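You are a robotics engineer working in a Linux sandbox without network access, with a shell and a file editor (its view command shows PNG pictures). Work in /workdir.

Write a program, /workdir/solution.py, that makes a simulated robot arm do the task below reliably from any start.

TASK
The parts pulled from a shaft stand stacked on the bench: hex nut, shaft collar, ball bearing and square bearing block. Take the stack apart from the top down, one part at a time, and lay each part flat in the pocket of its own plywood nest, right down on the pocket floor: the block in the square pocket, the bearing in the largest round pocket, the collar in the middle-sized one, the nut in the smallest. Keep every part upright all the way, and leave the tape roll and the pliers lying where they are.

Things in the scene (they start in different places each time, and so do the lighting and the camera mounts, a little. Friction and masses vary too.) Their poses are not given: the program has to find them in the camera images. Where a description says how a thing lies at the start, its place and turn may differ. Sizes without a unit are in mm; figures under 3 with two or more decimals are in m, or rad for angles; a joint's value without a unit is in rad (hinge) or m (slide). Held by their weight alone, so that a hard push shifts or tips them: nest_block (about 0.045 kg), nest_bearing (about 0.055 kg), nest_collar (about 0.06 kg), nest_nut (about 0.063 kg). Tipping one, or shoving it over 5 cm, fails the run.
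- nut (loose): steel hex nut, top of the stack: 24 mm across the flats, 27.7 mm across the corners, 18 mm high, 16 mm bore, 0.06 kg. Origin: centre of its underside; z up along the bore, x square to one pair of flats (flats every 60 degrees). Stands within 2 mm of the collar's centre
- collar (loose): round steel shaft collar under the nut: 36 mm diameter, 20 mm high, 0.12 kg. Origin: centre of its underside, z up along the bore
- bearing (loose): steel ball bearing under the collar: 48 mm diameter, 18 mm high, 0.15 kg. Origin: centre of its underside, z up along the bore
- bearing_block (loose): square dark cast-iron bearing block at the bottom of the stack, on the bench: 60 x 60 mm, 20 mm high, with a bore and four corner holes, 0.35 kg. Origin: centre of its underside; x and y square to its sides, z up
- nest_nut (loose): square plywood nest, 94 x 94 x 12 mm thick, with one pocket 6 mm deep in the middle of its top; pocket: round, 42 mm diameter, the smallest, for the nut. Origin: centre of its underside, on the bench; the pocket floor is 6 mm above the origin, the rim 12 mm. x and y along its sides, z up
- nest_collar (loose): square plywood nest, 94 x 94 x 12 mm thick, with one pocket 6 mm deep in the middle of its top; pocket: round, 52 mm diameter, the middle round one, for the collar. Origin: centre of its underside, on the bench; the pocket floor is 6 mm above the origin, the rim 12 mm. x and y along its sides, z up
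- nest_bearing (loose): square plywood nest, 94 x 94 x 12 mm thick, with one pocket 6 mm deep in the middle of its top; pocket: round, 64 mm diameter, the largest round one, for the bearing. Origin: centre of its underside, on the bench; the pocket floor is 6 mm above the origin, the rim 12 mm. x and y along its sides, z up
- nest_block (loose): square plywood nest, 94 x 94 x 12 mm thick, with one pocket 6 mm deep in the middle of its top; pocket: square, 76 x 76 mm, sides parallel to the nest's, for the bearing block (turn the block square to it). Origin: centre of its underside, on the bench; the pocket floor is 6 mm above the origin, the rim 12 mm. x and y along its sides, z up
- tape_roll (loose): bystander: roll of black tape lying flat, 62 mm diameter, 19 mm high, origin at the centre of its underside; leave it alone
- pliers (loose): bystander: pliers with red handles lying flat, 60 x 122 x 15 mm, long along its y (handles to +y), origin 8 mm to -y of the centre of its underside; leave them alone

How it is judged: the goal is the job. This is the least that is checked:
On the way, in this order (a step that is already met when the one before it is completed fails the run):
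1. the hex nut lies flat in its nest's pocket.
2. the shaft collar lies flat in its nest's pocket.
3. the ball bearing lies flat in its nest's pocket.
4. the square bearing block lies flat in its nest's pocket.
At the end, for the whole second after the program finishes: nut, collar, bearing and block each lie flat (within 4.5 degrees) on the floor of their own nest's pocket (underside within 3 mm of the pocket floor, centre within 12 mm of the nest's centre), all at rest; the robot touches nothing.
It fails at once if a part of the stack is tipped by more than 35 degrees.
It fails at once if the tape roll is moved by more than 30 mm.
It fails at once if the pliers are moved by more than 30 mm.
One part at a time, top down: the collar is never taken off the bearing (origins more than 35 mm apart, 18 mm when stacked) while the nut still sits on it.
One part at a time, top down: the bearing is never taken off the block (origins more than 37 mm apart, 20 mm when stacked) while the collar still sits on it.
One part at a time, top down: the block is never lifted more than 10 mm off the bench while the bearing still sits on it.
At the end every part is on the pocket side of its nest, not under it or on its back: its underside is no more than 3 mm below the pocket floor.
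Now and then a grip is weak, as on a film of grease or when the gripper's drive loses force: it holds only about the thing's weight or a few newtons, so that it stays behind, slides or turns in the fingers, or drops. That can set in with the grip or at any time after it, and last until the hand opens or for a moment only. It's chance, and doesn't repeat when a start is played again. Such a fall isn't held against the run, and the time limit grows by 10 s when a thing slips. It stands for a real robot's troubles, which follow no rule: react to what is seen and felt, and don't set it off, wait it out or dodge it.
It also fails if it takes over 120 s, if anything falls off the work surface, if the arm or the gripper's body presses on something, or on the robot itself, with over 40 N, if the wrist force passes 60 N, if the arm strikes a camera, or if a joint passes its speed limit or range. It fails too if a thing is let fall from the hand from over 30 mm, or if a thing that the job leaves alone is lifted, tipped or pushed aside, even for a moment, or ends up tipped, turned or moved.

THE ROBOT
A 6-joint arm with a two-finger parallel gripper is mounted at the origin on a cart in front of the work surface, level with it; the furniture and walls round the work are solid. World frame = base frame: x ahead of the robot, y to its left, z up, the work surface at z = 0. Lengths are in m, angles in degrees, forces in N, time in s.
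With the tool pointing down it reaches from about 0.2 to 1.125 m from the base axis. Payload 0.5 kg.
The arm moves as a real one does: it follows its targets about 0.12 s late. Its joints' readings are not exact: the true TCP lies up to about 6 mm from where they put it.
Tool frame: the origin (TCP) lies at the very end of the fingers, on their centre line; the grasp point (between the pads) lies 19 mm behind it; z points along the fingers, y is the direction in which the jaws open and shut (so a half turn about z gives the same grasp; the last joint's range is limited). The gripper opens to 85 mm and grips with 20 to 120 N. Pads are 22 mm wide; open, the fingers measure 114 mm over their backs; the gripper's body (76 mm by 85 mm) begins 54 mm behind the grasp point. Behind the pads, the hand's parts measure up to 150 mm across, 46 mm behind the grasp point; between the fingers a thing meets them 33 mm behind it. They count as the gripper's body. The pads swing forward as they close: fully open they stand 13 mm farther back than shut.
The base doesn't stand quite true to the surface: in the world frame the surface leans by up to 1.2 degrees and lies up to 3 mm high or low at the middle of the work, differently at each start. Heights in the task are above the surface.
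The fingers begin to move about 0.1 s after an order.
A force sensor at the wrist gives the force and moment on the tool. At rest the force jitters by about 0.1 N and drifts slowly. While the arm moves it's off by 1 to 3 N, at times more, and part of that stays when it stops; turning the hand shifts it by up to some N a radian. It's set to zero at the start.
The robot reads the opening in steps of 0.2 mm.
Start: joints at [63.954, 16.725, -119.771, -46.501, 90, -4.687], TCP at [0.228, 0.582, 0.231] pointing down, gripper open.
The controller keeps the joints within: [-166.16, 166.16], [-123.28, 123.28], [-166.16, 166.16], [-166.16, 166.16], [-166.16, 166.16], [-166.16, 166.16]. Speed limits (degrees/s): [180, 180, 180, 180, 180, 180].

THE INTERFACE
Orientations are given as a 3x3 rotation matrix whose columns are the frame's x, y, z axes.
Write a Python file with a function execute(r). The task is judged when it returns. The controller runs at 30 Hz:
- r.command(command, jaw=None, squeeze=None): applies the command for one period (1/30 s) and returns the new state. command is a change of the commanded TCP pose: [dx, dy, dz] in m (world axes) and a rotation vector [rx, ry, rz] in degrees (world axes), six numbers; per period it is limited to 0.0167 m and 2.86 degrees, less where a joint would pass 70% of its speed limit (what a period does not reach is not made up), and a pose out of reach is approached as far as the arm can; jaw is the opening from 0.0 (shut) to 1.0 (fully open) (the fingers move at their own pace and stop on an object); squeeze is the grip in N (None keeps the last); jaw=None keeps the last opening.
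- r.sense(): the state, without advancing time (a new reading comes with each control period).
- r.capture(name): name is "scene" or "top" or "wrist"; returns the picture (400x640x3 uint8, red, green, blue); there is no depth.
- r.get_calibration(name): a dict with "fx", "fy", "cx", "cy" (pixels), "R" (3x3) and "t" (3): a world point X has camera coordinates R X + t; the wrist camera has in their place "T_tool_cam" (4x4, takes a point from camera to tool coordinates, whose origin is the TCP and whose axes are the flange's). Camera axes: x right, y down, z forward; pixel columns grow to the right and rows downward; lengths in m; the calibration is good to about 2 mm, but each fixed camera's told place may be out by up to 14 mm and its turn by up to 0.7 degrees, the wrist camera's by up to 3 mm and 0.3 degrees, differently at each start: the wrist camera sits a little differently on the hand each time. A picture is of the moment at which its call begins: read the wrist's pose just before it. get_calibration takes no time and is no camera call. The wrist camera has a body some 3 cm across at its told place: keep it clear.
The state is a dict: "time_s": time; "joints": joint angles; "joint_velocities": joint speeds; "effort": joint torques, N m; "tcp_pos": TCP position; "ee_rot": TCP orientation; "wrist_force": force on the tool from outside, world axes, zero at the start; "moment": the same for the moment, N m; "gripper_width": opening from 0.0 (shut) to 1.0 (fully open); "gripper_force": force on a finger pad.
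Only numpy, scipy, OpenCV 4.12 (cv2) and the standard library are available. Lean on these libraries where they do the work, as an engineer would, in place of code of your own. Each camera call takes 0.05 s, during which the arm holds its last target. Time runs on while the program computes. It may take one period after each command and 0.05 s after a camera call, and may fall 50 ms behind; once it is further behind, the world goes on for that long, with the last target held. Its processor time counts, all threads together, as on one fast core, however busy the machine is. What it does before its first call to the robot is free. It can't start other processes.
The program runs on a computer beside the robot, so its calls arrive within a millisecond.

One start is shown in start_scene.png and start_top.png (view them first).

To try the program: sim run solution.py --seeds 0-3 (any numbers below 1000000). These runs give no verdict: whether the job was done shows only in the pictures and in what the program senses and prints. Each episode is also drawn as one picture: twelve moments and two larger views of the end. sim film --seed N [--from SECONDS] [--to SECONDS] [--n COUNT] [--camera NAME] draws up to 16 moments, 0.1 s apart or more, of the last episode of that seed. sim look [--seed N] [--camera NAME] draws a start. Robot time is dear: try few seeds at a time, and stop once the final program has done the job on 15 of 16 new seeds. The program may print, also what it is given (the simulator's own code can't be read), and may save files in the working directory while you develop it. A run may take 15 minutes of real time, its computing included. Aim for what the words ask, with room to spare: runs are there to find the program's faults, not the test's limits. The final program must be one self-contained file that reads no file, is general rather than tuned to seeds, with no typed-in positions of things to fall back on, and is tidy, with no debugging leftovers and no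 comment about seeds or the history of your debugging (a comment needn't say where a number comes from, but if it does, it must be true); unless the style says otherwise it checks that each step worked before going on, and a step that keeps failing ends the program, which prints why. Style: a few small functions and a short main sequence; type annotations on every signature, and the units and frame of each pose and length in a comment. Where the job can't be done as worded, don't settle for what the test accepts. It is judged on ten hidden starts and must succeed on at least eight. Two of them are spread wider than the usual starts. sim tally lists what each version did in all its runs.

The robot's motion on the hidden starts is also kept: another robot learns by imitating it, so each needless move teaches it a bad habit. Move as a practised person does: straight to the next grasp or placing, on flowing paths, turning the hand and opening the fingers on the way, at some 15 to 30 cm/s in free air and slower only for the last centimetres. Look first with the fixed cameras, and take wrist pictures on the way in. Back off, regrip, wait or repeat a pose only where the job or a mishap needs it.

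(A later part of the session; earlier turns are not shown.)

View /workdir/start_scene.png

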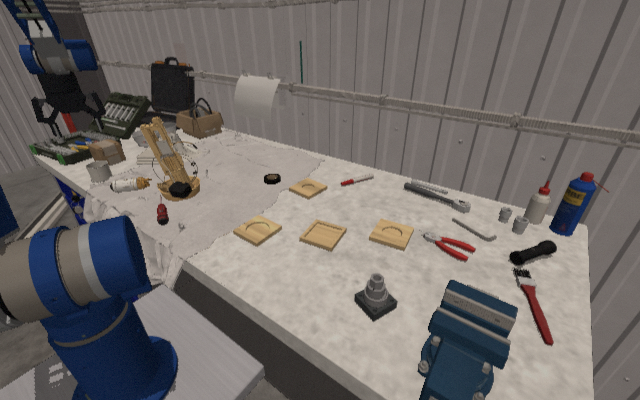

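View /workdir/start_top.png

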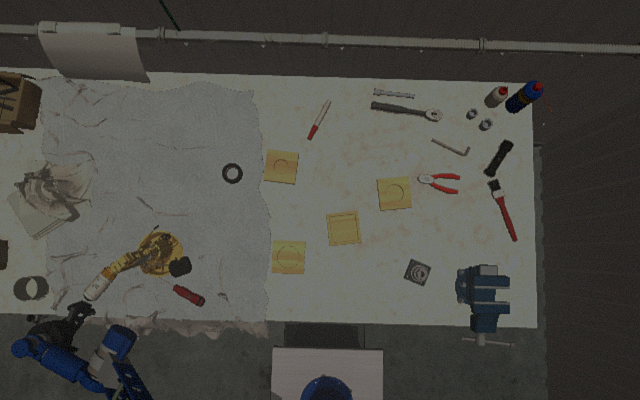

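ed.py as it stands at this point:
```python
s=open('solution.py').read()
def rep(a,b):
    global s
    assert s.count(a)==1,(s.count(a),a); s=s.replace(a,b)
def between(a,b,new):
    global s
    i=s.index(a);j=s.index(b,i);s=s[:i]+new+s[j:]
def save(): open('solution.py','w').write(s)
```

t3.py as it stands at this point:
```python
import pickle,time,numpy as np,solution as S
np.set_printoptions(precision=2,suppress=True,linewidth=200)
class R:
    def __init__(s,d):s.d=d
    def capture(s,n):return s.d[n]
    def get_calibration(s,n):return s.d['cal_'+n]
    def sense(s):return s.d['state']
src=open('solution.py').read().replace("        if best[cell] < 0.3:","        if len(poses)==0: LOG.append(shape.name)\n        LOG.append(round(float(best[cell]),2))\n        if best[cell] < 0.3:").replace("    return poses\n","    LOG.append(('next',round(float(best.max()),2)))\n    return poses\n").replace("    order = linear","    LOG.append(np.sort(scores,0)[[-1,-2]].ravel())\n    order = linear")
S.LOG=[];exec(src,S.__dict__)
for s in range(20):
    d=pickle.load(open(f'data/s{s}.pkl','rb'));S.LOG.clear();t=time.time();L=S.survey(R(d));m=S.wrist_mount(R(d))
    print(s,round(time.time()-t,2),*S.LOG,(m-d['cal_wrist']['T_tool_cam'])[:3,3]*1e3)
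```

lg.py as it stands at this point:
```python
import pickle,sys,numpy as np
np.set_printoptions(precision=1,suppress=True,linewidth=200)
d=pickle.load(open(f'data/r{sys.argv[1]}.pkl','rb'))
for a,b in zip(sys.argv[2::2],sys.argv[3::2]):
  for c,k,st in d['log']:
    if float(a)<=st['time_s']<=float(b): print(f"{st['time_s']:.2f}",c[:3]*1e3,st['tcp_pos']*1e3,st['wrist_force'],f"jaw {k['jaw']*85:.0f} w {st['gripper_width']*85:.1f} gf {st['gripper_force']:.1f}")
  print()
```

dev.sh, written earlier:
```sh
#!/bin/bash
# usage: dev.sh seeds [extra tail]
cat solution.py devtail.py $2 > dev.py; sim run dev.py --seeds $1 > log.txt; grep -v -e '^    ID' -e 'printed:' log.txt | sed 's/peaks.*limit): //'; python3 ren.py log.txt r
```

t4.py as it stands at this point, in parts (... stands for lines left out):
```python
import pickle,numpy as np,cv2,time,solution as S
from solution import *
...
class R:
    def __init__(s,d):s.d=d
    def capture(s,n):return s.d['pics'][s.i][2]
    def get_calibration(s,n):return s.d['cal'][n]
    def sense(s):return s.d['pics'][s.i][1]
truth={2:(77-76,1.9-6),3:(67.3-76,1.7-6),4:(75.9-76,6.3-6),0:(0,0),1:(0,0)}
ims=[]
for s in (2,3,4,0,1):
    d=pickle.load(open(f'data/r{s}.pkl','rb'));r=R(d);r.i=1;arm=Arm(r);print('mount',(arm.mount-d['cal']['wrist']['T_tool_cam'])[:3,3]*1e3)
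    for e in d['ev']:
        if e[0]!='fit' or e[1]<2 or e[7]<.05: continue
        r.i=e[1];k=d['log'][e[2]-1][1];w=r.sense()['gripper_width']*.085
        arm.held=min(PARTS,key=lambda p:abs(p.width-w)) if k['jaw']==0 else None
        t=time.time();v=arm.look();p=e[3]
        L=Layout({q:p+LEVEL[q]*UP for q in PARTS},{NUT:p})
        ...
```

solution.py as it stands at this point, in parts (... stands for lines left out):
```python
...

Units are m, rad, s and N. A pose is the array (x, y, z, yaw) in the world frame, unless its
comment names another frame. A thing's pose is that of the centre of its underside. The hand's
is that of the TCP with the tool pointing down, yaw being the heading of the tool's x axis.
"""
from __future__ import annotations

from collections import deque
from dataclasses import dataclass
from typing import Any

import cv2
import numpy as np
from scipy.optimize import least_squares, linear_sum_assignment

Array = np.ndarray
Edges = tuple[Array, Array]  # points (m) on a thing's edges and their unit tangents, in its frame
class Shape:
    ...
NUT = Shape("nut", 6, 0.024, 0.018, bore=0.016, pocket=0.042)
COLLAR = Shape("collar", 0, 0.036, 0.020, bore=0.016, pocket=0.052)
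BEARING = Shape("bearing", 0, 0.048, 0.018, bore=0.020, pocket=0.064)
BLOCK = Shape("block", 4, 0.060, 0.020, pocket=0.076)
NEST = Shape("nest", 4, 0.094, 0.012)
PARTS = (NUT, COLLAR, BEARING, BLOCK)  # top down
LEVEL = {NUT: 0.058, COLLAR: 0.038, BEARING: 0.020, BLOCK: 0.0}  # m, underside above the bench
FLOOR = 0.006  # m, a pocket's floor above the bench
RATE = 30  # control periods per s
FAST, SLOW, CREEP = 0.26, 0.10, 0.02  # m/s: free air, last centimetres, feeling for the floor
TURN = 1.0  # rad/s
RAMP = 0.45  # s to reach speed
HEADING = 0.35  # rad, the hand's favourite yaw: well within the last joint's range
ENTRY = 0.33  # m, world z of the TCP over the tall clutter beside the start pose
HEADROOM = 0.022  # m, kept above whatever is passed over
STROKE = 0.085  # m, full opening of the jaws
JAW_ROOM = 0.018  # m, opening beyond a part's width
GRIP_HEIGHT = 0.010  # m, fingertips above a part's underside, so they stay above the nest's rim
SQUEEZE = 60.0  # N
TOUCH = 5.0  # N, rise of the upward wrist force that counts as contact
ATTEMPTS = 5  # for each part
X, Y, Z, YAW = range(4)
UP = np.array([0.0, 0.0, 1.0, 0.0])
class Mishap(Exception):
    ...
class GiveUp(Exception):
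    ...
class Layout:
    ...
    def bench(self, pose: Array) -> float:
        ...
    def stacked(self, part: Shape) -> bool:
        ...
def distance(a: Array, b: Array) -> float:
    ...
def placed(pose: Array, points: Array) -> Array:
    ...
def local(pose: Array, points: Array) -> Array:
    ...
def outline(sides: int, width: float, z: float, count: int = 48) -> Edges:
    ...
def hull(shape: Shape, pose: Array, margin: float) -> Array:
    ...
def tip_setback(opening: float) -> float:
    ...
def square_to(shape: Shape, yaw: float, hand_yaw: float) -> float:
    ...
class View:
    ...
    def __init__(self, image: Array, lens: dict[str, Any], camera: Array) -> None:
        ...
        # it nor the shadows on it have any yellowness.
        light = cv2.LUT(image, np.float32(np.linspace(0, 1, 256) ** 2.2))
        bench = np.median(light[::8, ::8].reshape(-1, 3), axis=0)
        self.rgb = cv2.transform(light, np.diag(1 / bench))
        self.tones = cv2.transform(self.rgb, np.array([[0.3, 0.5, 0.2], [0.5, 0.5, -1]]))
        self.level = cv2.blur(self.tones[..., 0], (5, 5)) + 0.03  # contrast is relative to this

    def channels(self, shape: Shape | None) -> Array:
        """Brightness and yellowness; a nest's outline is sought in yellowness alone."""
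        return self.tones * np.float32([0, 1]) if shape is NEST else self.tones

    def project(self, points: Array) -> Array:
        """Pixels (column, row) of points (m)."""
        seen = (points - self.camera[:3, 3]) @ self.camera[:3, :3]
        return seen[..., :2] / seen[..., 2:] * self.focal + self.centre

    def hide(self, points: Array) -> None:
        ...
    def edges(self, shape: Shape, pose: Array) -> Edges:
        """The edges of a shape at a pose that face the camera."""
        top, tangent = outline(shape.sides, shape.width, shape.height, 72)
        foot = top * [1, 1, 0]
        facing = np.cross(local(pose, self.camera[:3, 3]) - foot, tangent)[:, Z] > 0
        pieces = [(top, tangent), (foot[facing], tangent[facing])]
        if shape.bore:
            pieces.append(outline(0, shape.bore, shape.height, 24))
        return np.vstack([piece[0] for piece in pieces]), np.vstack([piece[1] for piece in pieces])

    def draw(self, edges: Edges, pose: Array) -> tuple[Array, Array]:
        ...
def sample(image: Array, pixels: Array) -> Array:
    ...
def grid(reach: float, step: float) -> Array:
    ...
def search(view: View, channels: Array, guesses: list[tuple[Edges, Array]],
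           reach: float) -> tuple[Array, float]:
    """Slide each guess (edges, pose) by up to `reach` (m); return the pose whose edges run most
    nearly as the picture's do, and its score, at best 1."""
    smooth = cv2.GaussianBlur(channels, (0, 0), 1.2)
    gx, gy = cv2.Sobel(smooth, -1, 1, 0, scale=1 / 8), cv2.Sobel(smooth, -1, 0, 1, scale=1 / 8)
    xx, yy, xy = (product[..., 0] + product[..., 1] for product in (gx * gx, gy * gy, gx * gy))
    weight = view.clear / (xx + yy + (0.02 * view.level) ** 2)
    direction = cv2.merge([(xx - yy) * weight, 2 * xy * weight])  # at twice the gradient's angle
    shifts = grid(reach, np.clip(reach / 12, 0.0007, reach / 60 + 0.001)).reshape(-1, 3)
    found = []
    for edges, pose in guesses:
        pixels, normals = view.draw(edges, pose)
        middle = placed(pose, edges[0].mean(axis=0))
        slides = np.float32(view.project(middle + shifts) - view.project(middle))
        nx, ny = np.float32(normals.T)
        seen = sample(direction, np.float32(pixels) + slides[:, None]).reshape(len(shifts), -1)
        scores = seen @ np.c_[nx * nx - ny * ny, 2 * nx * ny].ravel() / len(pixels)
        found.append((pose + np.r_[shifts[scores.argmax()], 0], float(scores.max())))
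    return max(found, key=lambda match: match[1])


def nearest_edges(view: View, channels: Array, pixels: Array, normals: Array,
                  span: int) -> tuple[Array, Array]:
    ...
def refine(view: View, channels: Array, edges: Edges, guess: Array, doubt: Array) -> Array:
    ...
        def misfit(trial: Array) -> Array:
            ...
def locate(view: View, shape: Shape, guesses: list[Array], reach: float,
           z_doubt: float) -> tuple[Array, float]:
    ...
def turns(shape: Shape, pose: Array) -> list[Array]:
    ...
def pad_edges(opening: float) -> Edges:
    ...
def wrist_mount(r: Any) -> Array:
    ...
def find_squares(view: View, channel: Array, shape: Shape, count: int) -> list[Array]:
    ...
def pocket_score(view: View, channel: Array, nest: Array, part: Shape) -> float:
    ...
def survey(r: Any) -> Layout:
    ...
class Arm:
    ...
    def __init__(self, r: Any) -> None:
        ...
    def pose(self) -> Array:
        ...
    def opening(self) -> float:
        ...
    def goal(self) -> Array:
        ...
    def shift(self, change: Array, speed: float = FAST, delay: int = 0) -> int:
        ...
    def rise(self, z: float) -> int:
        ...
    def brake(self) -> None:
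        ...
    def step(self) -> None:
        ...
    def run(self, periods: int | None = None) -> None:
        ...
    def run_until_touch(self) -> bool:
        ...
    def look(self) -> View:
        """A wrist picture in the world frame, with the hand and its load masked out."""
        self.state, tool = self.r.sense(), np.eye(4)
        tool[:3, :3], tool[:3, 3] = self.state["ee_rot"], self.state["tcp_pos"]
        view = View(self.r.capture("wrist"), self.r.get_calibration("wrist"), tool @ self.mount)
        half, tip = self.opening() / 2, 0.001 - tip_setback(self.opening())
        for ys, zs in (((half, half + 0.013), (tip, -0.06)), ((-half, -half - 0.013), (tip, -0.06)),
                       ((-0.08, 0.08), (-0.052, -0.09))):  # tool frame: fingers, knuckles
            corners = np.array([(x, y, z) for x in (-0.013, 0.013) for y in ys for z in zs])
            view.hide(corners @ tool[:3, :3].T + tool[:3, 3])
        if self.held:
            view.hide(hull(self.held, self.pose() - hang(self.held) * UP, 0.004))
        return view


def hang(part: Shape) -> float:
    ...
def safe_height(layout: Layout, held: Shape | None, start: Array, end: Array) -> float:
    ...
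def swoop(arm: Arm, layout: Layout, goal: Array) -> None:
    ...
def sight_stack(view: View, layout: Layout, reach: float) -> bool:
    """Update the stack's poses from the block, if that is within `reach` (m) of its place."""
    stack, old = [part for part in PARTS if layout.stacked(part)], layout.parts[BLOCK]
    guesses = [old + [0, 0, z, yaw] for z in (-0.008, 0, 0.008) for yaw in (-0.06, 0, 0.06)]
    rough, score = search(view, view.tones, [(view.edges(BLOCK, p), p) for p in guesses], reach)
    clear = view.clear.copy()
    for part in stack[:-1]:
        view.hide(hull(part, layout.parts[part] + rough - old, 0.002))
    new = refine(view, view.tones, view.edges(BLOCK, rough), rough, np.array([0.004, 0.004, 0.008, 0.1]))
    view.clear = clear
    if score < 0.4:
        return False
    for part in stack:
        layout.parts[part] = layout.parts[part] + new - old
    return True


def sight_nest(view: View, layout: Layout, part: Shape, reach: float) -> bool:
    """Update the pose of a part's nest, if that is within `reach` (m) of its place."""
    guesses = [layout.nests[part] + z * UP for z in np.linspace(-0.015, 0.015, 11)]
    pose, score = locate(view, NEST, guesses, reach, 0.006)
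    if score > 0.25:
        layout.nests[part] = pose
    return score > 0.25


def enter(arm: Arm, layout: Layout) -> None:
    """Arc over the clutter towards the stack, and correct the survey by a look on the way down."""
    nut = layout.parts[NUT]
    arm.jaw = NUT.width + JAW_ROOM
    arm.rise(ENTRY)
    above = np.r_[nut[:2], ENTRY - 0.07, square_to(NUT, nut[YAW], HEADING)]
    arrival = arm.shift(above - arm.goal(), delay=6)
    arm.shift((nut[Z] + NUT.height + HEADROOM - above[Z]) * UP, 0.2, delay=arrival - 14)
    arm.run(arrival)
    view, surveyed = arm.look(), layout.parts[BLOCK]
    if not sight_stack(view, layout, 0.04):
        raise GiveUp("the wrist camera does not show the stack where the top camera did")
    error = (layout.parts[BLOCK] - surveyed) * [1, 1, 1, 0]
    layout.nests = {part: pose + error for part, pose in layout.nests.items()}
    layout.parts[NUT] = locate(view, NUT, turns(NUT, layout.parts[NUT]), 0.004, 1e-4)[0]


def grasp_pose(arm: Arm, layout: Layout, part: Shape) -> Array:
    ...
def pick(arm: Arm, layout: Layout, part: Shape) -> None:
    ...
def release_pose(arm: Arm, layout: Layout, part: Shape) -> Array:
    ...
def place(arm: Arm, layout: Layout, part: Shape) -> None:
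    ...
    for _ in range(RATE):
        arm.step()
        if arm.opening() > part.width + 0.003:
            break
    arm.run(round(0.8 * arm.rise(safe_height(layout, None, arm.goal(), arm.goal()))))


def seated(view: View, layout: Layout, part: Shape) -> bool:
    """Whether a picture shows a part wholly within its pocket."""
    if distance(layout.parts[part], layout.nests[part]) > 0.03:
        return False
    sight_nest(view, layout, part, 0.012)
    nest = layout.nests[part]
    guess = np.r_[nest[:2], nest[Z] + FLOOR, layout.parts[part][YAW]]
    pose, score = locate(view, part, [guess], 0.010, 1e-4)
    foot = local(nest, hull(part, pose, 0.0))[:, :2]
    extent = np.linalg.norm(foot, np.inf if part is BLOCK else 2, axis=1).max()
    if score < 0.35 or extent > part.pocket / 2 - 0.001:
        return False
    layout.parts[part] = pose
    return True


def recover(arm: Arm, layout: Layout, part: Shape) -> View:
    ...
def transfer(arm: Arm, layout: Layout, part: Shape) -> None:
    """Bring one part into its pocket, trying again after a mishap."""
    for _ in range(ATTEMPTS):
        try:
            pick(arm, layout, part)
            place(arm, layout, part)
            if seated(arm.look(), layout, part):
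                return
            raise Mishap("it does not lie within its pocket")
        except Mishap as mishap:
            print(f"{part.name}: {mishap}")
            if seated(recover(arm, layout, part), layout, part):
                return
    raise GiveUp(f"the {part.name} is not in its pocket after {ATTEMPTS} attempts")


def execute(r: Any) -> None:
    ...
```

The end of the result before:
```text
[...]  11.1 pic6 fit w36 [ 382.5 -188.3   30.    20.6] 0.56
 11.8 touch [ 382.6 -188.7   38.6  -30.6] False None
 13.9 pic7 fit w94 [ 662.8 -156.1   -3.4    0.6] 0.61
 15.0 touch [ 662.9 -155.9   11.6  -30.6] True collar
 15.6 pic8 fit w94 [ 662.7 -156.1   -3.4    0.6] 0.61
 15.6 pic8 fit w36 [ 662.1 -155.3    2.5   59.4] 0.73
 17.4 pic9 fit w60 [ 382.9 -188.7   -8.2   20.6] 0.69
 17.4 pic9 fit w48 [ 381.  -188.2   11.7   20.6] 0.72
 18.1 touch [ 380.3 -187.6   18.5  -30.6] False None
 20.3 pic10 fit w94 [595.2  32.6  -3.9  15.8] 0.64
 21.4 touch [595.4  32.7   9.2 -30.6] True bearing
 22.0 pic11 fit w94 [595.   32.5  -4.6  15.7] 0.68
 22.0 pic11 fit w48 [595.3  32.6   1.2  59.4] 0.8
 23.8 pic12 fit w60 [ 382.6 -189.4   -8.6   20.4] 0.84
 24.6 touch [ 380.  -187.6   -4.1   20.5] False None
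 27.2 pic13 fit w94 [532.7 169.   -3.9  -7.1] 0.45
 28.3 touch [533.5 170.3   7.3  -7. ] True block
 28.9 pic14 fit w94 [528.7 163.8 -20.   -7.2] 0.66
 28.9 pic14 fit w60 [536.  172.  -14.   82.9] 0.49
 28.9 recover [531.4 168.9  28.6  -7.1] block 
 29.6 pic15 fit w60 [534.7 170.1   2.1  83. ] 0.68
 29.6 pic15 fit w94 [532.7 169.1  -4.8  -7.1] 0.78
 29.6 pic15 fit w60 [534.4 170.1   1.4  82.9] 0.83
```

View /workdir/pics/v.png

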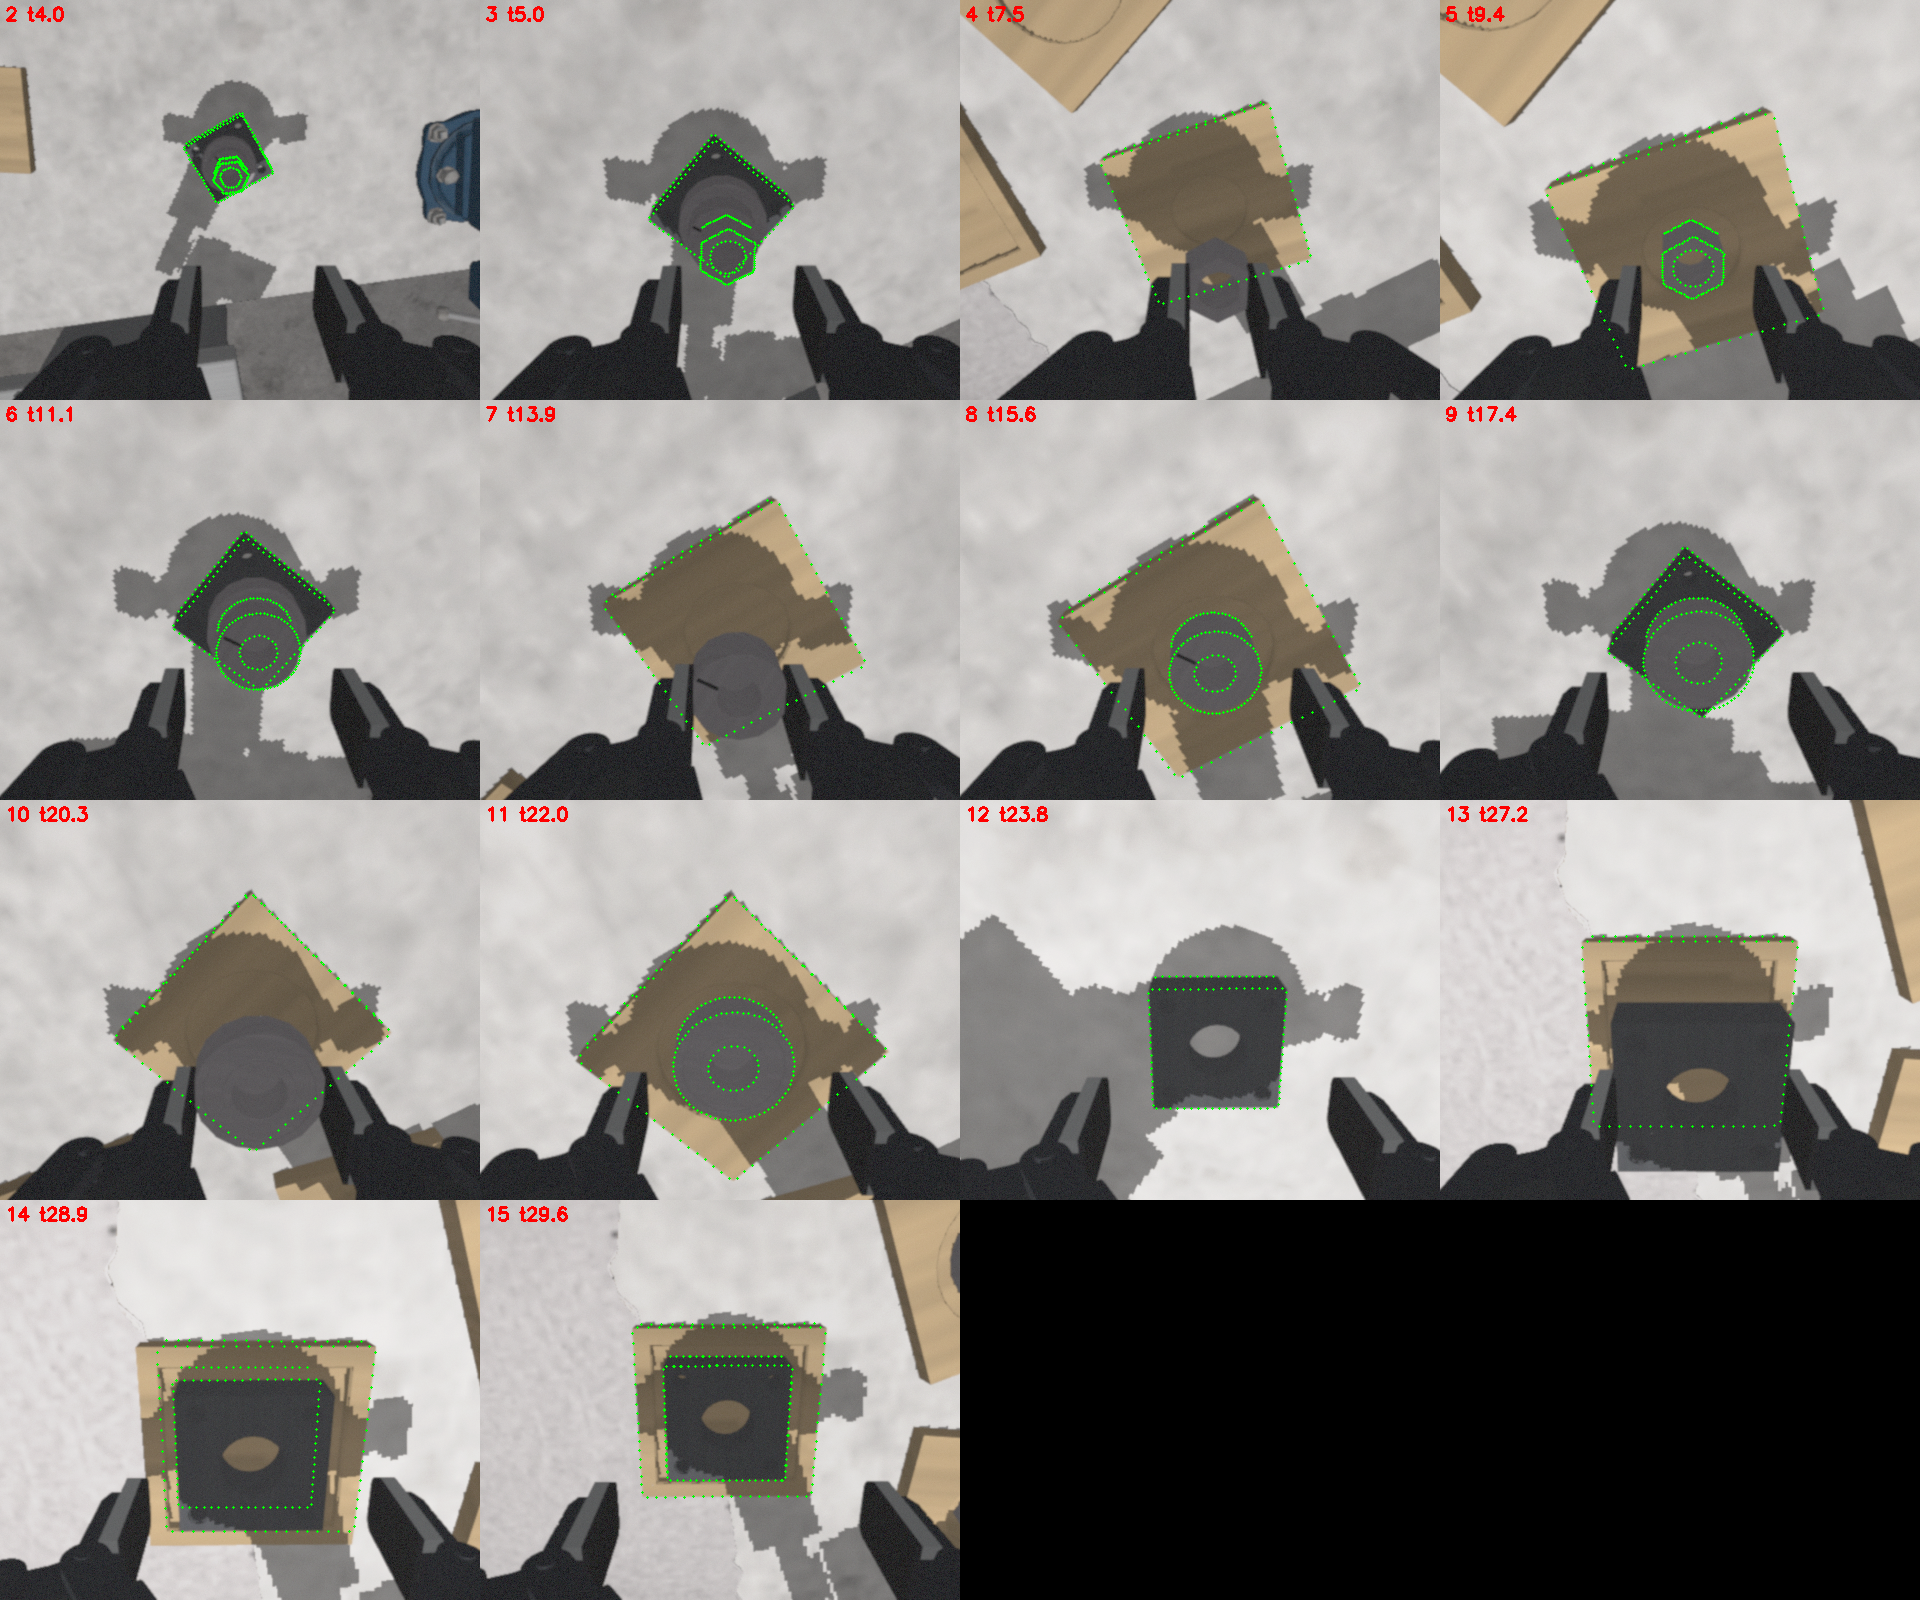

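```bash
cd /workdir; python3 - <<'E'
from ed import *
between('    def channels(','    def project','''    def channels(self, shape: Shape) -> Array:
        """Brightness and yellowness; for a nest their ratio, which is the same on all its wood."""
        if shape is NEST:
            return self.tones * np.float32([0, 0.2]) / (self.tones[..., :1] + 0.02)
        return self.tones

''')
rep('''        pieces = [(top, tangent), (foot[facing], tangent[facing])]
''','''        shown = ~facing | (shape is not NEST)  # a nest shows no edge from wood to wood
        pieces = [(top[shown], tangent[shown]), (foot[facing], tangent[facing])]
''')
rep("above = np.r_[nut[:2], ENTRY - 0.07, square_to(NUT, nut[YAW], HEADING)]","above = np.r_[nut[:2], ENTRY - 0.07, HEADING]")
rep('''        layout.parts[part] = layout.parts[part] + new - old
''','''        layout.parts[part] = layout.parts[part] + new - old
        layout.parts[part][Z] = new[Z] + LEVEL[part]
''')
save()
E
cat > t4.py <<'E'
import pickle,numpy as np,cv2,time,solution as S
from solution import *
np.set_printoptions(precision=1,suppress=True,linewidth=200)
mm=lambda p:np.r_[p[:3]*1e3,np.degrees(p[3])]
class R:
    def __init__(s,d):s.d=d
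    def capture(s,n):return s.d['pics'][s.i][2]
    def get_calibration(s,n):return s.d['cal'][n]
    def sense(s):return s.d['pics'][s.i][1]
for s in (0,1,2,3,4):
    d=pickle.load(open(f'data/r{s}.pkl','rb'));r=R(d);r.i=1;arm=Arm(r);last=None
    for e in d['ev']:
        if e[0]!='fit' or e[1]<2 or e[7]<.08: continue
        r.i=e[1];k=d['log'][e[2]-1][1];w=r.sense()['gripper_width']*.085
        arm.held=min(PARTS,key=lambda p:abs(p.width-w)) if k['jaw']==0 else None
        t=time.time();v=arm.look();p=e[3]
        if last is not None and distance(last,p)<.03: p=last
        last=p
        q,sc=locate(v,NEST,[p+z*UP+[.003,.002,.001,0] for z in np.linspace(-.015,.015,11)],.02,.006);print(s,e[1],arm.held and arm.held.name,mm(q-p),round(sc,2),round(time.time()-t,3))
E
python3 t4.py; python3 t3.py | cut -c1-150; python3 lg.py 3 24.2 25.3
python3 - <<'E'
import pickle,cv2,numpy as np
d=pickle.load(open('/workdir/data/r1.pkl','rb'));e=pickle.load(open('/workdir/data/r2.pkl','rb'))
ims=[cv2.resize(x['pics'][i][2][160:340,260:440],None,fx=3,fy=3,interpolation=cv2.INTER_CUBIC) for x,i in((d,8),(d,11),(d,12),(e,8),(e,13),(e,14))]
cv2.imwrite('/workdir/pics/v.png',np.vstack([np.hstack(ims[:3]),np.hstack(ims[3:])])[...,::-1])
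E
```

View /workdir/pics/v.png

```text
0 4 nut [-0.4 -0.1 -0.4 -0. ] 0.61 0.028
0 5 None [-0.4 -0.1 -0.2  0.1] 0.46 0.027
0 7 collar [-0.4  0.  -0.4  0.2] 0.54 0.027
0 8 None [-0.3 -0.  -0.3  0.1] 0.51 0.027
0 10 bearing [ 0.9 -0.3 -1.  -0. ] 0.45 0.026
0 11 None [ 1.  -0.3 -0.6 -0. ] 0.51 0.027
0 13 block [-0.3 -0.  -0.5  0. ] 0.37 0.027
0 14 None [ -3.   -4.4 -12.4   0.1] 0.58 0.027
1 4 nut [-0.2 -0.3 -0.8  0.2] 0.54 0.029
1 5 None [-0.  -0.1 -0.2  0.1] 0.48 0.028
1 7 collar [-0.2 -0.4 -0.3 -0.1] 0.49 0.028
1 8 None [-0.3 -0.2 -0.1 -0.1] 0.52 0.029
1 10 bearing [-0.2 -1.2 -1.1  0.2] 0.45 0.028
1 11 None [-0.2 -1.1 -0.6  0.2] 0.45 0.029
1 13 block [-0.8 -0.1 -0.2  0.5] 0.32 0.03
1 14 None [ -4.   -4.1 -12.6   0.3] 0.48 0.032
1 15 None [-0.8 -0.  -0.1  0.1] 0.67 0.029
1 17 block [-1.7  0.5 -0.1 -0.8] 0.31 0.03
1 18 None [-0.7 -0.1  0.2  0.1] 0.61 0.029
1 19 None [-0.8  0.  -0.3  0.1] 0.67 0.029
1 21 block [-0.7  0.  -0.   0.2] 0.31 0.029
1 22 None [-0.7 -0.   0.2  0.1] 0.64 0.03
2 4 nut [-0.3  0.  -0.1  0.1] 0.58 0.027
2 5 None [-0.3  0.4  0.1  0.1] 0.51 0.026
2 7 collar [-0.3  0.1 -0.3  0.1] 0.5 0.025
2 8 None [-0.3  0.4  0.2  0.1] 0.44 0.025
2 12 bearing [-0.4 -0.  -0.1  0. ] 0.48 0.026
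2 13 None [-0.4  0.3  0.4  0. ] 0.44 0.026
2 15 block [-0.3 -0.  -0.4  0. ] 0.38 0.026
2 16 None [-2.3  0.8  0.1 -0.1] 0.49 0.027
3 4 nut [-0.2  0.1 -0.5  0. ] 0.58 0.029
3 5 None [-0.3  0.1 -0.4  0.1] 0.49 0.029
3 7 collar [-0.3  0.1 -0.8  0.1] 0.51 0.029
3 8 None [-0.3  0.1 -0.8  0.2] 0.5 0.029
3 10 bearing [-0.3 -0.1 -0.1 -0.2] 0.51 0.028
3 11 None [-0.4 -0.1 -1.3 -0.1] 0.55 0.028
3 13 block [-0.2 -0.1 -0.8  0.1] 0.38 0.029
3 14 None [-0.3 -0.1 -1.1  0. ] 0.47 0.028
3 15 None [-0.3 -0.1 -1.9  0.1] 0.73 0.028
4 4 None [-0.2 -0.7  0.5  0. ] 0.65 0.028
0 0.21 block 1.0 ('next', 0.36) nest 1.0 1.0 0.99 0.95 ('next', 0.21) [0.1  0.11 0.14 0.09 0.02 0.01 0.02 0.01] [ 2.2  -1.03  0.63]
1 0.21 block 1.0 ('next', 0.34) nest 1.0 0.98 0.98 0.92 ('next', 0.23) [0.15 0.15 0.15 0.12 0.01 0.07 0.01 0.03] [1.71 1.83 0.4 ]
2 0.2 block 0.98 ('next', 0.39) nest 1.0 1.0 1.0 0.99 ('next', 0.28) [0.13 0.13 0.14 0.15 0.   0.04 0.   0.02] [ 2.85 -0.61 -0.53]
3 0.21 block 1.0 ('next', 0.4) nest 1.0 1.0 1.0 0.95 ('next', 0.18) [0.13 0.11 0.12 0.09 0.01 0.01 0.04 0.02] [ 0.2  -0.35  1.4 ]
4 0.21 block 1.0 ('next', 0.47) nest 0.99 0.97 0.87 0.85 ('next', 0.28) [0.13 0.12 0.11 0.11 0.01 0.03 0.01 0.  ] [ 0.06 -0.22 -2.51]
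5 0.21 block 1.0 ('next', 0.45) nest 1.0 1.0 1.0 0.99 ('next', 0.17) [0.08 0.12 0.15 0.12 0.01 0.01 0.   0.02] [-1.45 -0.93 -1.55]
6 0.21 block 0.94 ('next', 0.37) nest 0.97 0.9 0.89 0.87 ('next', 0.23) [0.11 0.09 0.1  0.1  0.01 0.01 0.02 0.02] [ 0.7  -1.03  1.89]
7 0.21 block 1.0 ('next', 0.58) nest 1.0 1.0 0.97 0.96 ('next', 0.22) [0.12 0.16 0.13 0.16 0.02 0.01 0.01 0.01] [0.69 0.63 0.57]
8 0.21 block 1.0 ('next', 0.47) nest 1.0 1.0 1.0 0.97 ('next', 0.32) [0.13 0.13 0.12 0.1  0.   0.02 0.03 0.02] [1.5  0.82 0.42]
9 0.19 block 1.0 ('next', 0.43) nest 1.0 1.0 1.0 0.99 ('next', 0.24) [0.14 0.14 0.14 0.14 0.08 0.02 0.   0.01] [ 0.4  -1.38  0.7 ]
10 0.18 block 1.0 ('next', 0.39) nest 0.96 0.92 0.91 0.87 ('next', 0.17) [0.1  0.08 0.09 0.09 0.01 0.02 0.01 0.01] [ 2.4   1.72 -1.66]
11 0.19 block 1.0 ('next', 0.44) nest 1.0 1.0 0.97 0.93 ('next', 0.22) [0.16 0.14 0.18 0.14 0.02 0.09 0.01 0.07] [ 2.88 -1.11 -0.81]
12 0.2 block 1.0 ('next', 0.4) nest 1.0 0.97 0.96 0.91 ('next', 0.15) [0.13 0.14 0.12 0.11 0.03 0.01 0.01 0.04] [-0.68  0.01  1.94]
13 0.2 block 1.0 ('next', 0.4) nest 0.94 0.9 0.88 0.86 ('next', 0.17) [0.12 0.11 0.1  0.09 0.03 0.01 0.   0.  ] [ 0.61 -1.71  1.15]
14 0.2 block 1.0 ('next', 0.43) nest 1.0 0.99 0.96 0.92 ('next', 0.25) [0.14 0.12 0.11 0.14 0.03 0.01 0.01 0.01] [ 1.58 -0.93  0.66]
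15 0.2 block 1.0 ('next', 0.32) nest 1.0 0.98 0.93 0.89 ('next', 0.1) [0.11 0.11 0.13 0.12 0.01 0.   0.07 0.03] [0.11 2.53 1.65]
16 0.22 block 1.0 ('next', 0.41) nest 1.0 1.0 1.0 0.98 ('next', 0.2) [0.17 0.18 0.13 0.13 0.01 0.   0.04 0.04] [2.11 0.27 1.45]
17 0.21 block 1.0 ('next', 0.33) nest 0.99 0.98 0.9 0.89 ('next', 0.13) [0.12 0.12 0.1  0.1  0.01 0.   0.01 0.02] [-1.15  0.28  1.67]
18 0.21 block 1.0 ('next', 0.48) nest 1.0 1.0 0.98 0.91 ('next', 0.37) [0.14 0.11 0.11 0.13 0.05 0.01 0.01 0.01] [ 2.25 -0.56  1.88]
19 0.21 block 1.0 ('next', 0.47) nest 1.0 1.0 0.93 0.9 ('next', 0.17) [0.11 0.11 0.11 0.14 0.01 0.02 0.03 0.05] [ 1.53  1.34 -0.26]
24.20 [ 0.   0.  -2.6] [ 382.5 -188.8   15.2] [ 0.6 -0.3 -0.4] jaw 78 w 78.0 gf 0.0
24.23 [ 0.   0.  -2.2] [ 382.2 -188.6   12. ] [ 0.1 -0.   0.3] jaw 78 w 78.0 gf 0.0
24.27 [ 0.   0.  -1.9] [ 381.8 -188.5    9. ] [ 0.4  0.6 -0.4] jaw 78 w 78.0 gf 0.0
24.30 [ 0.   0.  -1.5] [ 381.5 -188.3    6.2] [ 0.1 -0.  -0.3] jaw 78 w 78.0 gf 0.0
24.33 [ 0.   0.  -1.1] [ 381.2 -188.1    3.8] [ 0.3  0.4 -1. ] jaw 78 w 78.0 gf 0.0
24.37 [ 0.   0.  -0.8] [ 380.8 -187.9    1.6] [ 0.4 -0.6 -0.4] jaw 78 w 78.0 gf 0.0
24.40 [ 0.   0.  -0.5] [ 380.5 -187.8   -0.2] [-0.3 -0.1 -0.3] jaw 78 w 78.0 gf 0.0
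24.43 [ 0.   0.  -0.3] [ 380.3 -187.6   -1.7] [-0.6 -0.7 -0. ] jaw 78 w 78.0 gf 0.0
24.47 [ 0.   0.  -0.1] [ 380.1 -187.6   -2.7] [-0.3 -0.3 -0.1] jaw 78 w 78.0 gf 0.0
24.50 [ 0.  0. -0.] [ 380.  -187.5   -3.5] [-0.1 -0.2  0.1] jaw 78 w 78.0 gf 0.0
24.53 [0. 0. 0.] [ 379.9 -187.5   -3.9] [ 0.1 -0.2 -0.1] jaw 78 w 78.0 gf 0.0
24.57 [0. 0. 0.] [ 380.  -187.6   -4.1] [-0.3  0.  -0. ] jaw 78 w 78.0 gf 0.0
24.60 [0. 0. 0.] [ 380.3 -187.8   -4.2] [ 0.1 -0.2  0.3] jaw 0 w 78.0 gf 0.0
24.63 [0. 0. 0.] [ 380.7 -188.1   -4.1] [ 0.1 -0.3 -0.1] jaw 0 w 78.0 gf 0.0
24.67 [0. 0. 0.] [ 381.  -188.3   -4.1] [ 0.4 -0.5  0. ] jaw 0 w 78.0 gf 0.0
24.70 [0. 0. 0.] [ 381.3 -188.5   -4. ] [ 0.5 -0.6  0. ] jaw 0 w 74.5 gf 0.0
24.73 [0. 0. 0.] [ 381.5 -188.7   -4. ] [ 0.1 -0.4 -0.1] jaw 0 w 70.0 gf 0.0
24.77 [0. 0. 0.] [ 381.6 -188.8   -4. ] [ 0.1 -0.3 -0.1] jaw 0 w 65.3 gf 0.0
24.80 [0. 0. 0.] [ 381.8 -189.    -3.9] [0.6 0.7 0.2] jaw 0 w 60.6 gf 3.0
24.83 [0. 0. 0.] [ 382.3 -189.3   -3.3] [-3.7  1.3 11.7] jaw 0 w 58.0 gf 64.0
24.87 [0. 0. 0.] [ 382.5 -189.3   -3.3] [-3.   0.5  9.7] jaw 0 w 58.0 gf 63.7
24.90 [0. 0. 0.] [ 382.5 -189.3   -3.3] [-2.6  0.9 10.6] jaw 0 w 58.0 gf 63.8
24.93 [0.  0.  0.4] [ 382.5 -189.3   -3.3] [-2.5  0.8 10.6] jaw 0 w 58.0 gf 63.8
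24.97 [0. 0. 1.] [ 382.5 -189.3   -3.3] [-2.6  0.9 10.7] jaw 0 w 58.0 gf 63.9
25.00 [0.  0.  1.9] [ 382.5 -189.3   -3.3] [-2.7  0.8 10.7] jaw 0 w 58.0 gf 63.9
25.03 [0.  0.  2.8] [ 382.5 -189.3   -3.3] [-2.1  0.6 12.3] jaw 0 w 58.0 gf 64.1
25.07 [0.  0.  3.8] [ 382.5 -189.3   -3.2] [ 2.3 -1.4  0.4] jaw 0 w 58.0 gf 63.9
25.10 [0.  0.  4.6] [ 381.4 -188.6   -3. ] [ 0.1  0.9 -5.1] jaw 0 w 58.0 gf 64.8
25.13 [0.  0.  5.2] [ 380.7 -188.2   -1.8] [-0.2  0.4 -6.5] jaw 0 w 58.0 gf 64.9
25.17 [0.  0.  5.5] [ 380.7 -188.1    0.9] [ 0.4  0.7 -5.7] jaw 0 w 58.0 gf 64.9
25.20 [0.  0.  5.5] [ 381.1 -188.4    4.7] [-0.   0.3 -4.5] jaw 0 w 58.0 gf 64.9
25.23 [0.  0.  5.2] [ 381.4 -188.6    9.3] [ 0.8  0.3 -5.3] jaw 0 w 58.0 gf 64.9
25.27 [0.  0.  4.6] [ 381.8 -188.8   14.3] [ 1.  -0.3 -4.8] jaw 0 w 58.0 gf 64.9
25.30 [0.1 0.2 3.8] [ 382.1 -189.    19.5] [ 0.7 -0.7 -3.3] jaw 0 w 58.0 gf 64.9
```

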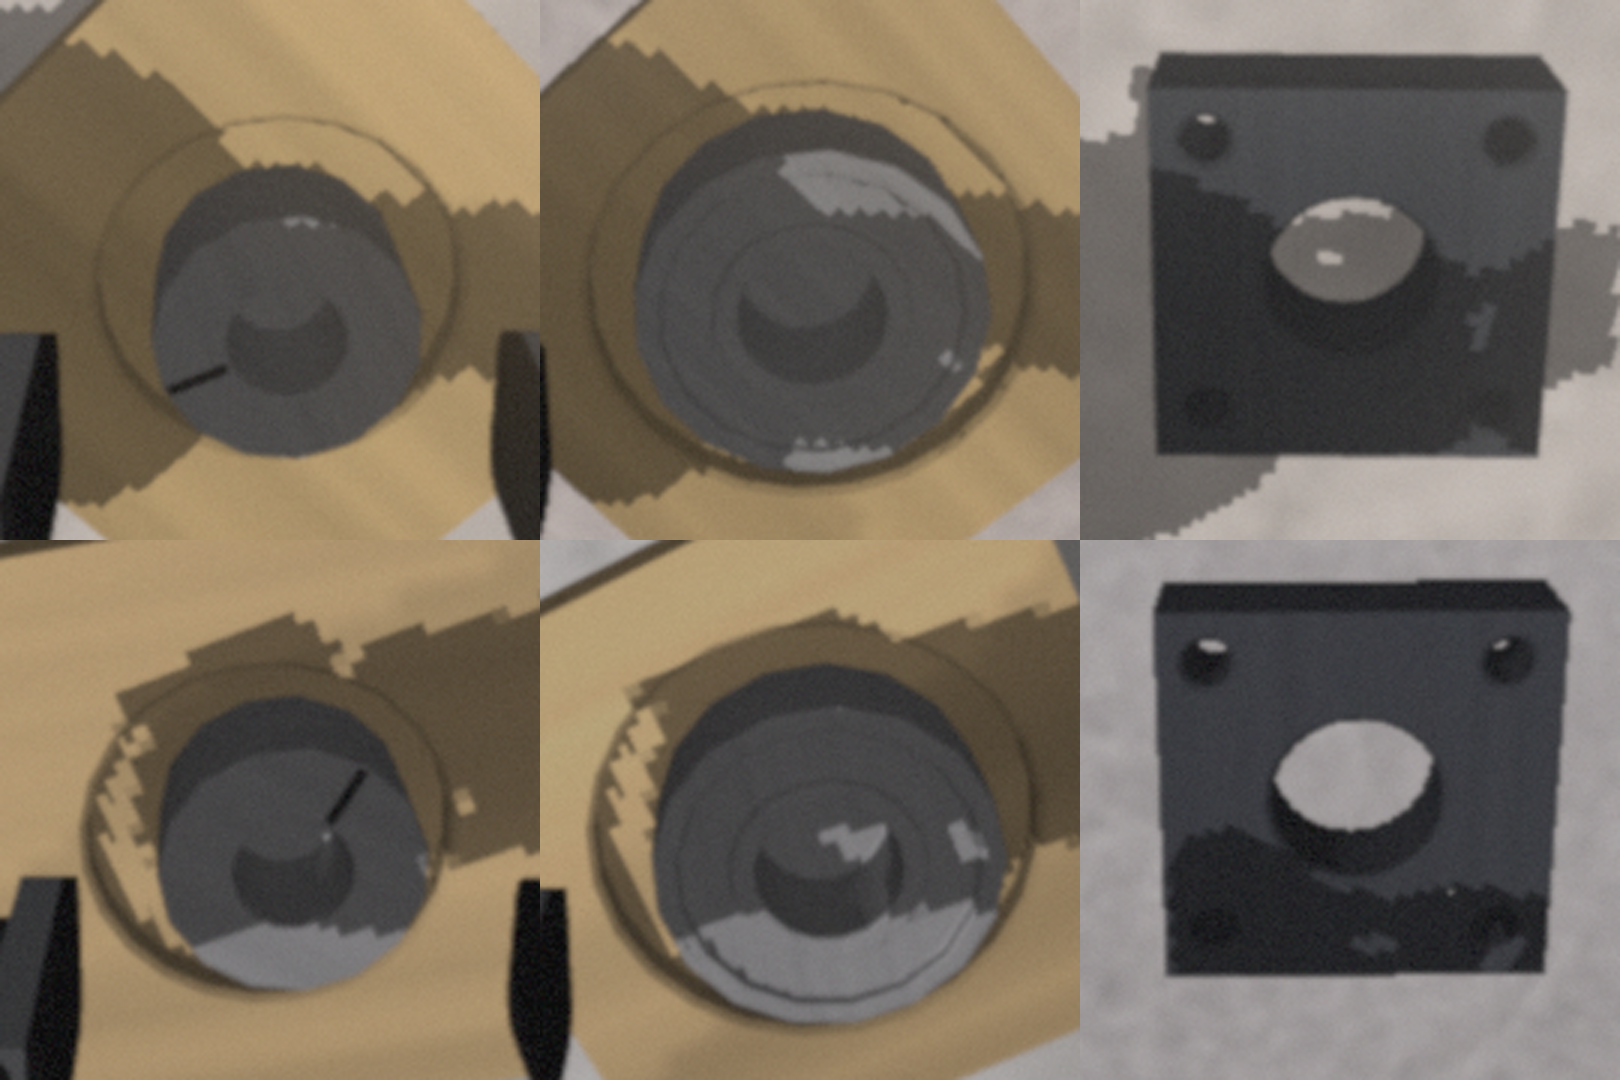

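```bash
cd /workdir; python3 - <<'E'
from ed import *
rep('''            return self.tones * np.float32([0, 0.2]) / (self.tones[..., :1] + 0.02)
''','''            wood = np.clip(self.tones[..., 1] / (self.tones[..., 0] + 0.02), 0.1, 0.5)
            return cv2.merge([np.zeros_like(wood), wood])
''')
between('    def hide(','    def edges','''    def without(self, *bodies: Array) -> View:
        """This view, leaving out what lies behind the convex hull of each body's points (m)."""
        view = copy(self)
        view.clear = self.clear.copy()
        for body in bodies:
            cv2.fillConvexPoly(view.clear, cv2.convexHull(self.project(body).astype(np.int32)), 0)
        return view

''')
rep('from collections import deque\n','from collections import deque\nfrom copy import copy\n')
between('        for ys, zs in (((half','\n\ndef hang','''        spans = (((half, half + 0.013), (tip, -0.06)), ((-half, -half - 0.013), (tip, -0.06)),
                 ((-0.08, 0.08), (-0.052, -0.09)))  # tool y and z (m) of the fingers and knuckles
        bodies = [np.array(list(product((-0.013, 0.013), *span))) @ tool[:3, :3].T + tool[:3, 3]
                  for span in spans]
        if self.held:
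            bodies.append(hull(self.held, self.pose() - hang(self.held) * UP, 0.004))
        return view.without(*bodies)
''')
rep('from typing import Any','from itertools import product\nfrom typing import Any')
rep('(product[..., 0] + product[..., 1] for product in (gx * gx, gy * gy, gx * gy))','(both[..., 0] + both[..., 1] for both in (gx * gx, gy * gy, gx * gy))')
between('    clear = view.clear.copy()\n    for part in stack','    for part in stack:\n        layout','''    if score < 0.4:
        return False
    view = view.without(*(hull(part, layout.parts[part] + rough - old, 0.002) for part in stack[:-1]))
    new = refine(view, view.tones, view.edges(BLOCK, rough), rough, np.array([0.004, 0.004, 0.008, 0.1]))
''')
rep('''    sight_nest(view, layout, part, 0.012)
''','''    sight_nest(view.without(hull(part, layout.parts[part], 0.002)), layout, part, 0.02)
''')
s_=None
save()
E
sed -i 's/score > 0.25/score > 0.2/' solution.py
python3 t4.py; python3 t3.py | cut -c1-150 | tail -8
```

```text
0 4 nut [-0.5 -0.1 -0.6 -0. ] 0.75 0.029
0 5 None [-0.5 -0.1 -0.3  0. ] 0.56 0.027
0 7 collar [-0.4  0.  -0.5  0.1] 0.64 0.027
0 8 None [-0.4  0.  -0.2  0.1] 0.63 0.027
0 10 bearing [ 0.9 -0.2 -1.1 -0. ] 0.53 0.026
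0 11 None [ 0.9 -0.3 -0.6  0. ] 0.61 0.026
0 13 block [-0.5  0.  -0.5 -0. ] 0.43 0.027
0 14 None [ -3.1  -4.3 -12.4   0.1] 0.66 0.026
1 4 nut [-0.2 -0.5 -1.1  0.1] 0.71 0.029
1 5 None [-0.1 -0.2 -0.4  0. ] 0.62 0.027
1 7 collar [-0.2 -0.5 -0.9 -0. ] 0.64 0.027
1 8 None [-0.3 -0.3 -0.4 -0.1] 0.66 0.028
1 10 bearing [-0.2 -1.3 -1.4  0.2] 0.59 0.026
1 11 None [-0.2 -1.2 -0.7  0.1] 0.62 0.028
1 13 block [-0.9 -0.1 -0.3  0.3] 0.47 0.027
1 14 None [-2.2  0.2 -0.1  0.1] 0.68 0.028
1 15 None [-1.   0.  -0.4  0.1] 0.96 0.027
1 17 block [-2.1  0.3 -0.2 -0.1] 0.47 0.029
1 18 None [-0.8 -0.   0.1  0.2] 0.87 0.027
1 19 None [-0.9  0.  -0.4  0.1] 0.95 0.027
1 21 block [-0.8  0.  -0.1  0.3] 0.49 0.027
1 22 None [-0.8  0.   0.   0.1] 0.94 0.028
2 4 nut [-0.3 -0.   0.1 -0. ] 0.74 0.024
2 5 None [-0.4  0.4  0.   0.1] 0.62 0.024
2 7 collar [-0.4  0.1 -0.4  0.1] 0.62 0.025
2 8 None [-0.4  0.4  0.   0.1] 0.54 0.024
2 12 bearing [-0.5 -0.  -0.1 -0. ] 0.58 0.025
2 13 None [-0.5  0.3  0.4  0. ] 0.58 0.025
2 15 block [-0.4  0.  -0.4  0. ] 0.46 0.024
2 16 None [ -4.2  -4.  -14.1   0.1] 0.6 0.024
3 4 nut [-0.3  0.1 -0.8 -0. ] 0.7 0.026
3 5 None [-0.4  0.  -0.4  0. ] 0.59 0.028
3 7 collar [-0.4  0.  -0.8  0.1] 0.63 0.026
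3 8 None [-0.4  0.  -0.6  0.1] 0.61 0.028
3 10 bearing [-0.4 -0.  -0.4 -0.2] 0.6 0.028
3 11 None [-0.5 -0.1 -1.5 -0.1] 0.65 0.028
3 13 block [-0.3 -0.1 -0.6  0.1] 0.44 0.028
3 14 None [-0.3  0.1 -0.8 -0.1] 0.58 0.028
3 15 None [-0.4  0.  -1.9  0.1] 0.93 0.027
4 4 None [ 0.  -0.6  0.8 -0. ] 0.88 0.026
12 0.22 block 1.0 ('next', 0.4) nest 1.0 0.97 0.96 0.91 ('next', 0.15) [0.12 0.14 0.12 0.11 0.03 0.01 0.01 0.03] [-0.68  0.01  1.94]
13 0.22 block 1.0 ('next', 0.4) nest 0.94 0.9 0.88 0.86 ('next', 0.17) [0.12 0.1  0.1  0.09 0.03 0.02 0.   0.  ] [ 0.61 -1.71  1.15]
14 0.23 block 1.0 ('next', 0.43) nest 1.0 0.99 0.96 0.92 ('next', 0.25) [0.14 0.13 0.11 0.14 0.03 0.01 0.02 0.01] [ 1.58 -0.93  0.66]
15 0.23 block 1.0 ('next', 0.32) nest 1.0 0.98 0.93 0.89 ('next', 0.1) [0.11 0.1  0.13 0.12 0.01 0.   0.07 0.03] [0.11 2.53 1.65]
16 0.22 block 1.0 ('next', 0.41) nest 1.0 1.0 1.0 0.98 ('next', 0.2) [0.17 0.18 0.13 0.13 0.01 0.   0.04 0.04] [2.11 0.27 1.45]
17 0.22 block 1.0 ('next', 0.33) nest 0.99 0.98 0.9 0.89 ('next', 0.13) [0.12 0.12 0.1  0.1  0.01 0.   0.01 0.02] [-1.15  0.28  1.67]
18 0.23 block 1.0 ('next', 0.48) nest 1.0 1.0 0.98 0.91 ('next', 0.37) [0.14 0.11 0.11 0.13 0.05 0.01 0.01 0.01] [ 2.25 -0.56  1.88]
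19 0.23 block 1.0 ('next', 0.47) nest 1.0 1.0 0.93 0.9 ('next', 0.17) [0.11 0.11 0.11 0.13 0.01 0.01 0.03 0.05] [ 1.53  1.34 -0.26]
```

```bash
cd /workdir; python3 - <<'E'
from ed import *
between('def sight_nest','    if score > 0.2','''def sight_nest(view: View, layout: Layout, part: Shape, reach: float) -> bool:
    """Update the pose of a part's nest, if that is within `reach` (m) of its place."""
    depth = min(0.75 * reach, 0.015)
    guesses = [layout.nests[part] + z * UP for z in np.arange(-depth, depth + 0.001, 0.003)]
    pose, score = locate(view, NEST, guesses, reach, depth / 2)
''')
between('def seated','    nest = layout.nests[part]\n    guess','''def seated(view: View, layout: Layout, part: Shape, reach: float) -> bool:
    """Whether a picture shows a part wholly within its pocket; the nest may be `reach` (m) out."""
    if distance(layout.parts[part], layout.nests[part]) > 0.01 + reach:
        return False
    sight_nest(view.without(hull(part, layout.parts[part], 0.002)), layout, part, reach)
''')
rep('if seated(arm.look(), layout, part):','if seated(arm.look(), layout, part, 0.004):')
rep('if seated(recover(arm, layout, part), layout, part):','if seated(recover(arm, layout, part), layout, part, 0.03):')
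save()
E
cat > droptail.py <<'E'
# test only: loosen the jaws once per part somewhere along the carry
_place=place;_D={'done':set(),'at':None}
def place(arm,layout,part):
    rng=np.random.default_rng(int(_R.pics[0][2].sum())+len(part.name)+int(part.width*1e3))
    if part not in _D['done']:
        _D['done'].add(part);n=(distance(layout.parts[part],layout.nests[part])/FAST+.9)*30
        _D['at']=len(_R.log)+int(rng.uniform(8,n));_D['w']=part.width
    return _place(arm,layout,part)
def HOOK(s,k):
    if _D['at'] is not None and 0<=len(s.log)-_D['at']<3: k=dict(k,jaw=(_D['w']+.002)/STROKE)
    return k
E
./dev.sh 5-7 droptail.py
```

```text
seed 5: ran (46.19 s, 2.31 s of it while the program computed)
  {'wrist_N': 37.24, 'joint_speed': 0.26}
    nut: it slipped out of the fingers
       at t 8.48 [478.8 324.8  38.4  47.3]
    collar: it slipped out of the fingers
       at t 14.2 [452.1  69.4  62.6  47.2]
    bearing: it slipped out of the fingers
       at t 18.72 [620.8 142.3  73.7  47.1]
    block: it slipped out of the fingers
       at t 28.55 [ 561.  -149.5   63.5    0.1]
    block: the jaws closed to 0 mm
       at t 32.2 [ 563.2 -140.6   16.6    1.9]
    block: the jaws closed to 12 mm
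       at t 35.51 [ 563.9 -136.3   13.4    2.2]
    block: the jaws closed to 12 mm
       at t 38.89 [ 569.4 -167.7   13.1   -3.2]
    All four parts lie in their pockets.
seed 6: ran (26.07 s, 2.98 s of it while the program computed)
  {'wrist_N': 7.51, 'joint_speed': 0.33}
    nut: it slipped out of the fingers
       at t 6.63 [630.3 -51.   84.2  26.4]
    nut: the jaws closed to 0 mm
       at t 12.42 [667.9 -69.2  66.4  65.8]
    nut: the jaws closed to 0 mm
       at t 16.12 [665.2 -72.1  56.4  45. ]
    nut: the jaws closed to 0 mm
       at t 19.87 [676.1 -84.5  55.7   8.7]
    nut: the jaws closed to 0 mm
       at t 23.74 [ 694.5 -129.    69.    38.9]
    Stopped: the nut is not in its pocket after 5 attempts.
seed 7: ran (41.52 s, 1.13 s of it while the program computed)
  {'wrist_N': 14.6, 'joint_speed': 0.3}
    nut: it slipped out of the fingers
       at t 6.87 [ 417.9 -190.3   88.2   45.8]
    collar: it slipped out of the fingers
       at t 16.56 [548.1 150.5  72.   25.3]
    bearing: it slipped out of the fingers
       at t 25.35 [576.4 -31.8  60.   25.1]
    block: it slipped out of the fingers
       at t 33.82 [464.8 -14.1  50.5  20.1]
    All four parts lie in their pockets.
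seed 5 drawn, picture: /workdir/pics/film_36_5.png
seed 6 drawn, picture: /workdir/pics/film_36_6.png
seed 7 drawn, picture: /workdir/pics/film_36_7.png
3 run
```

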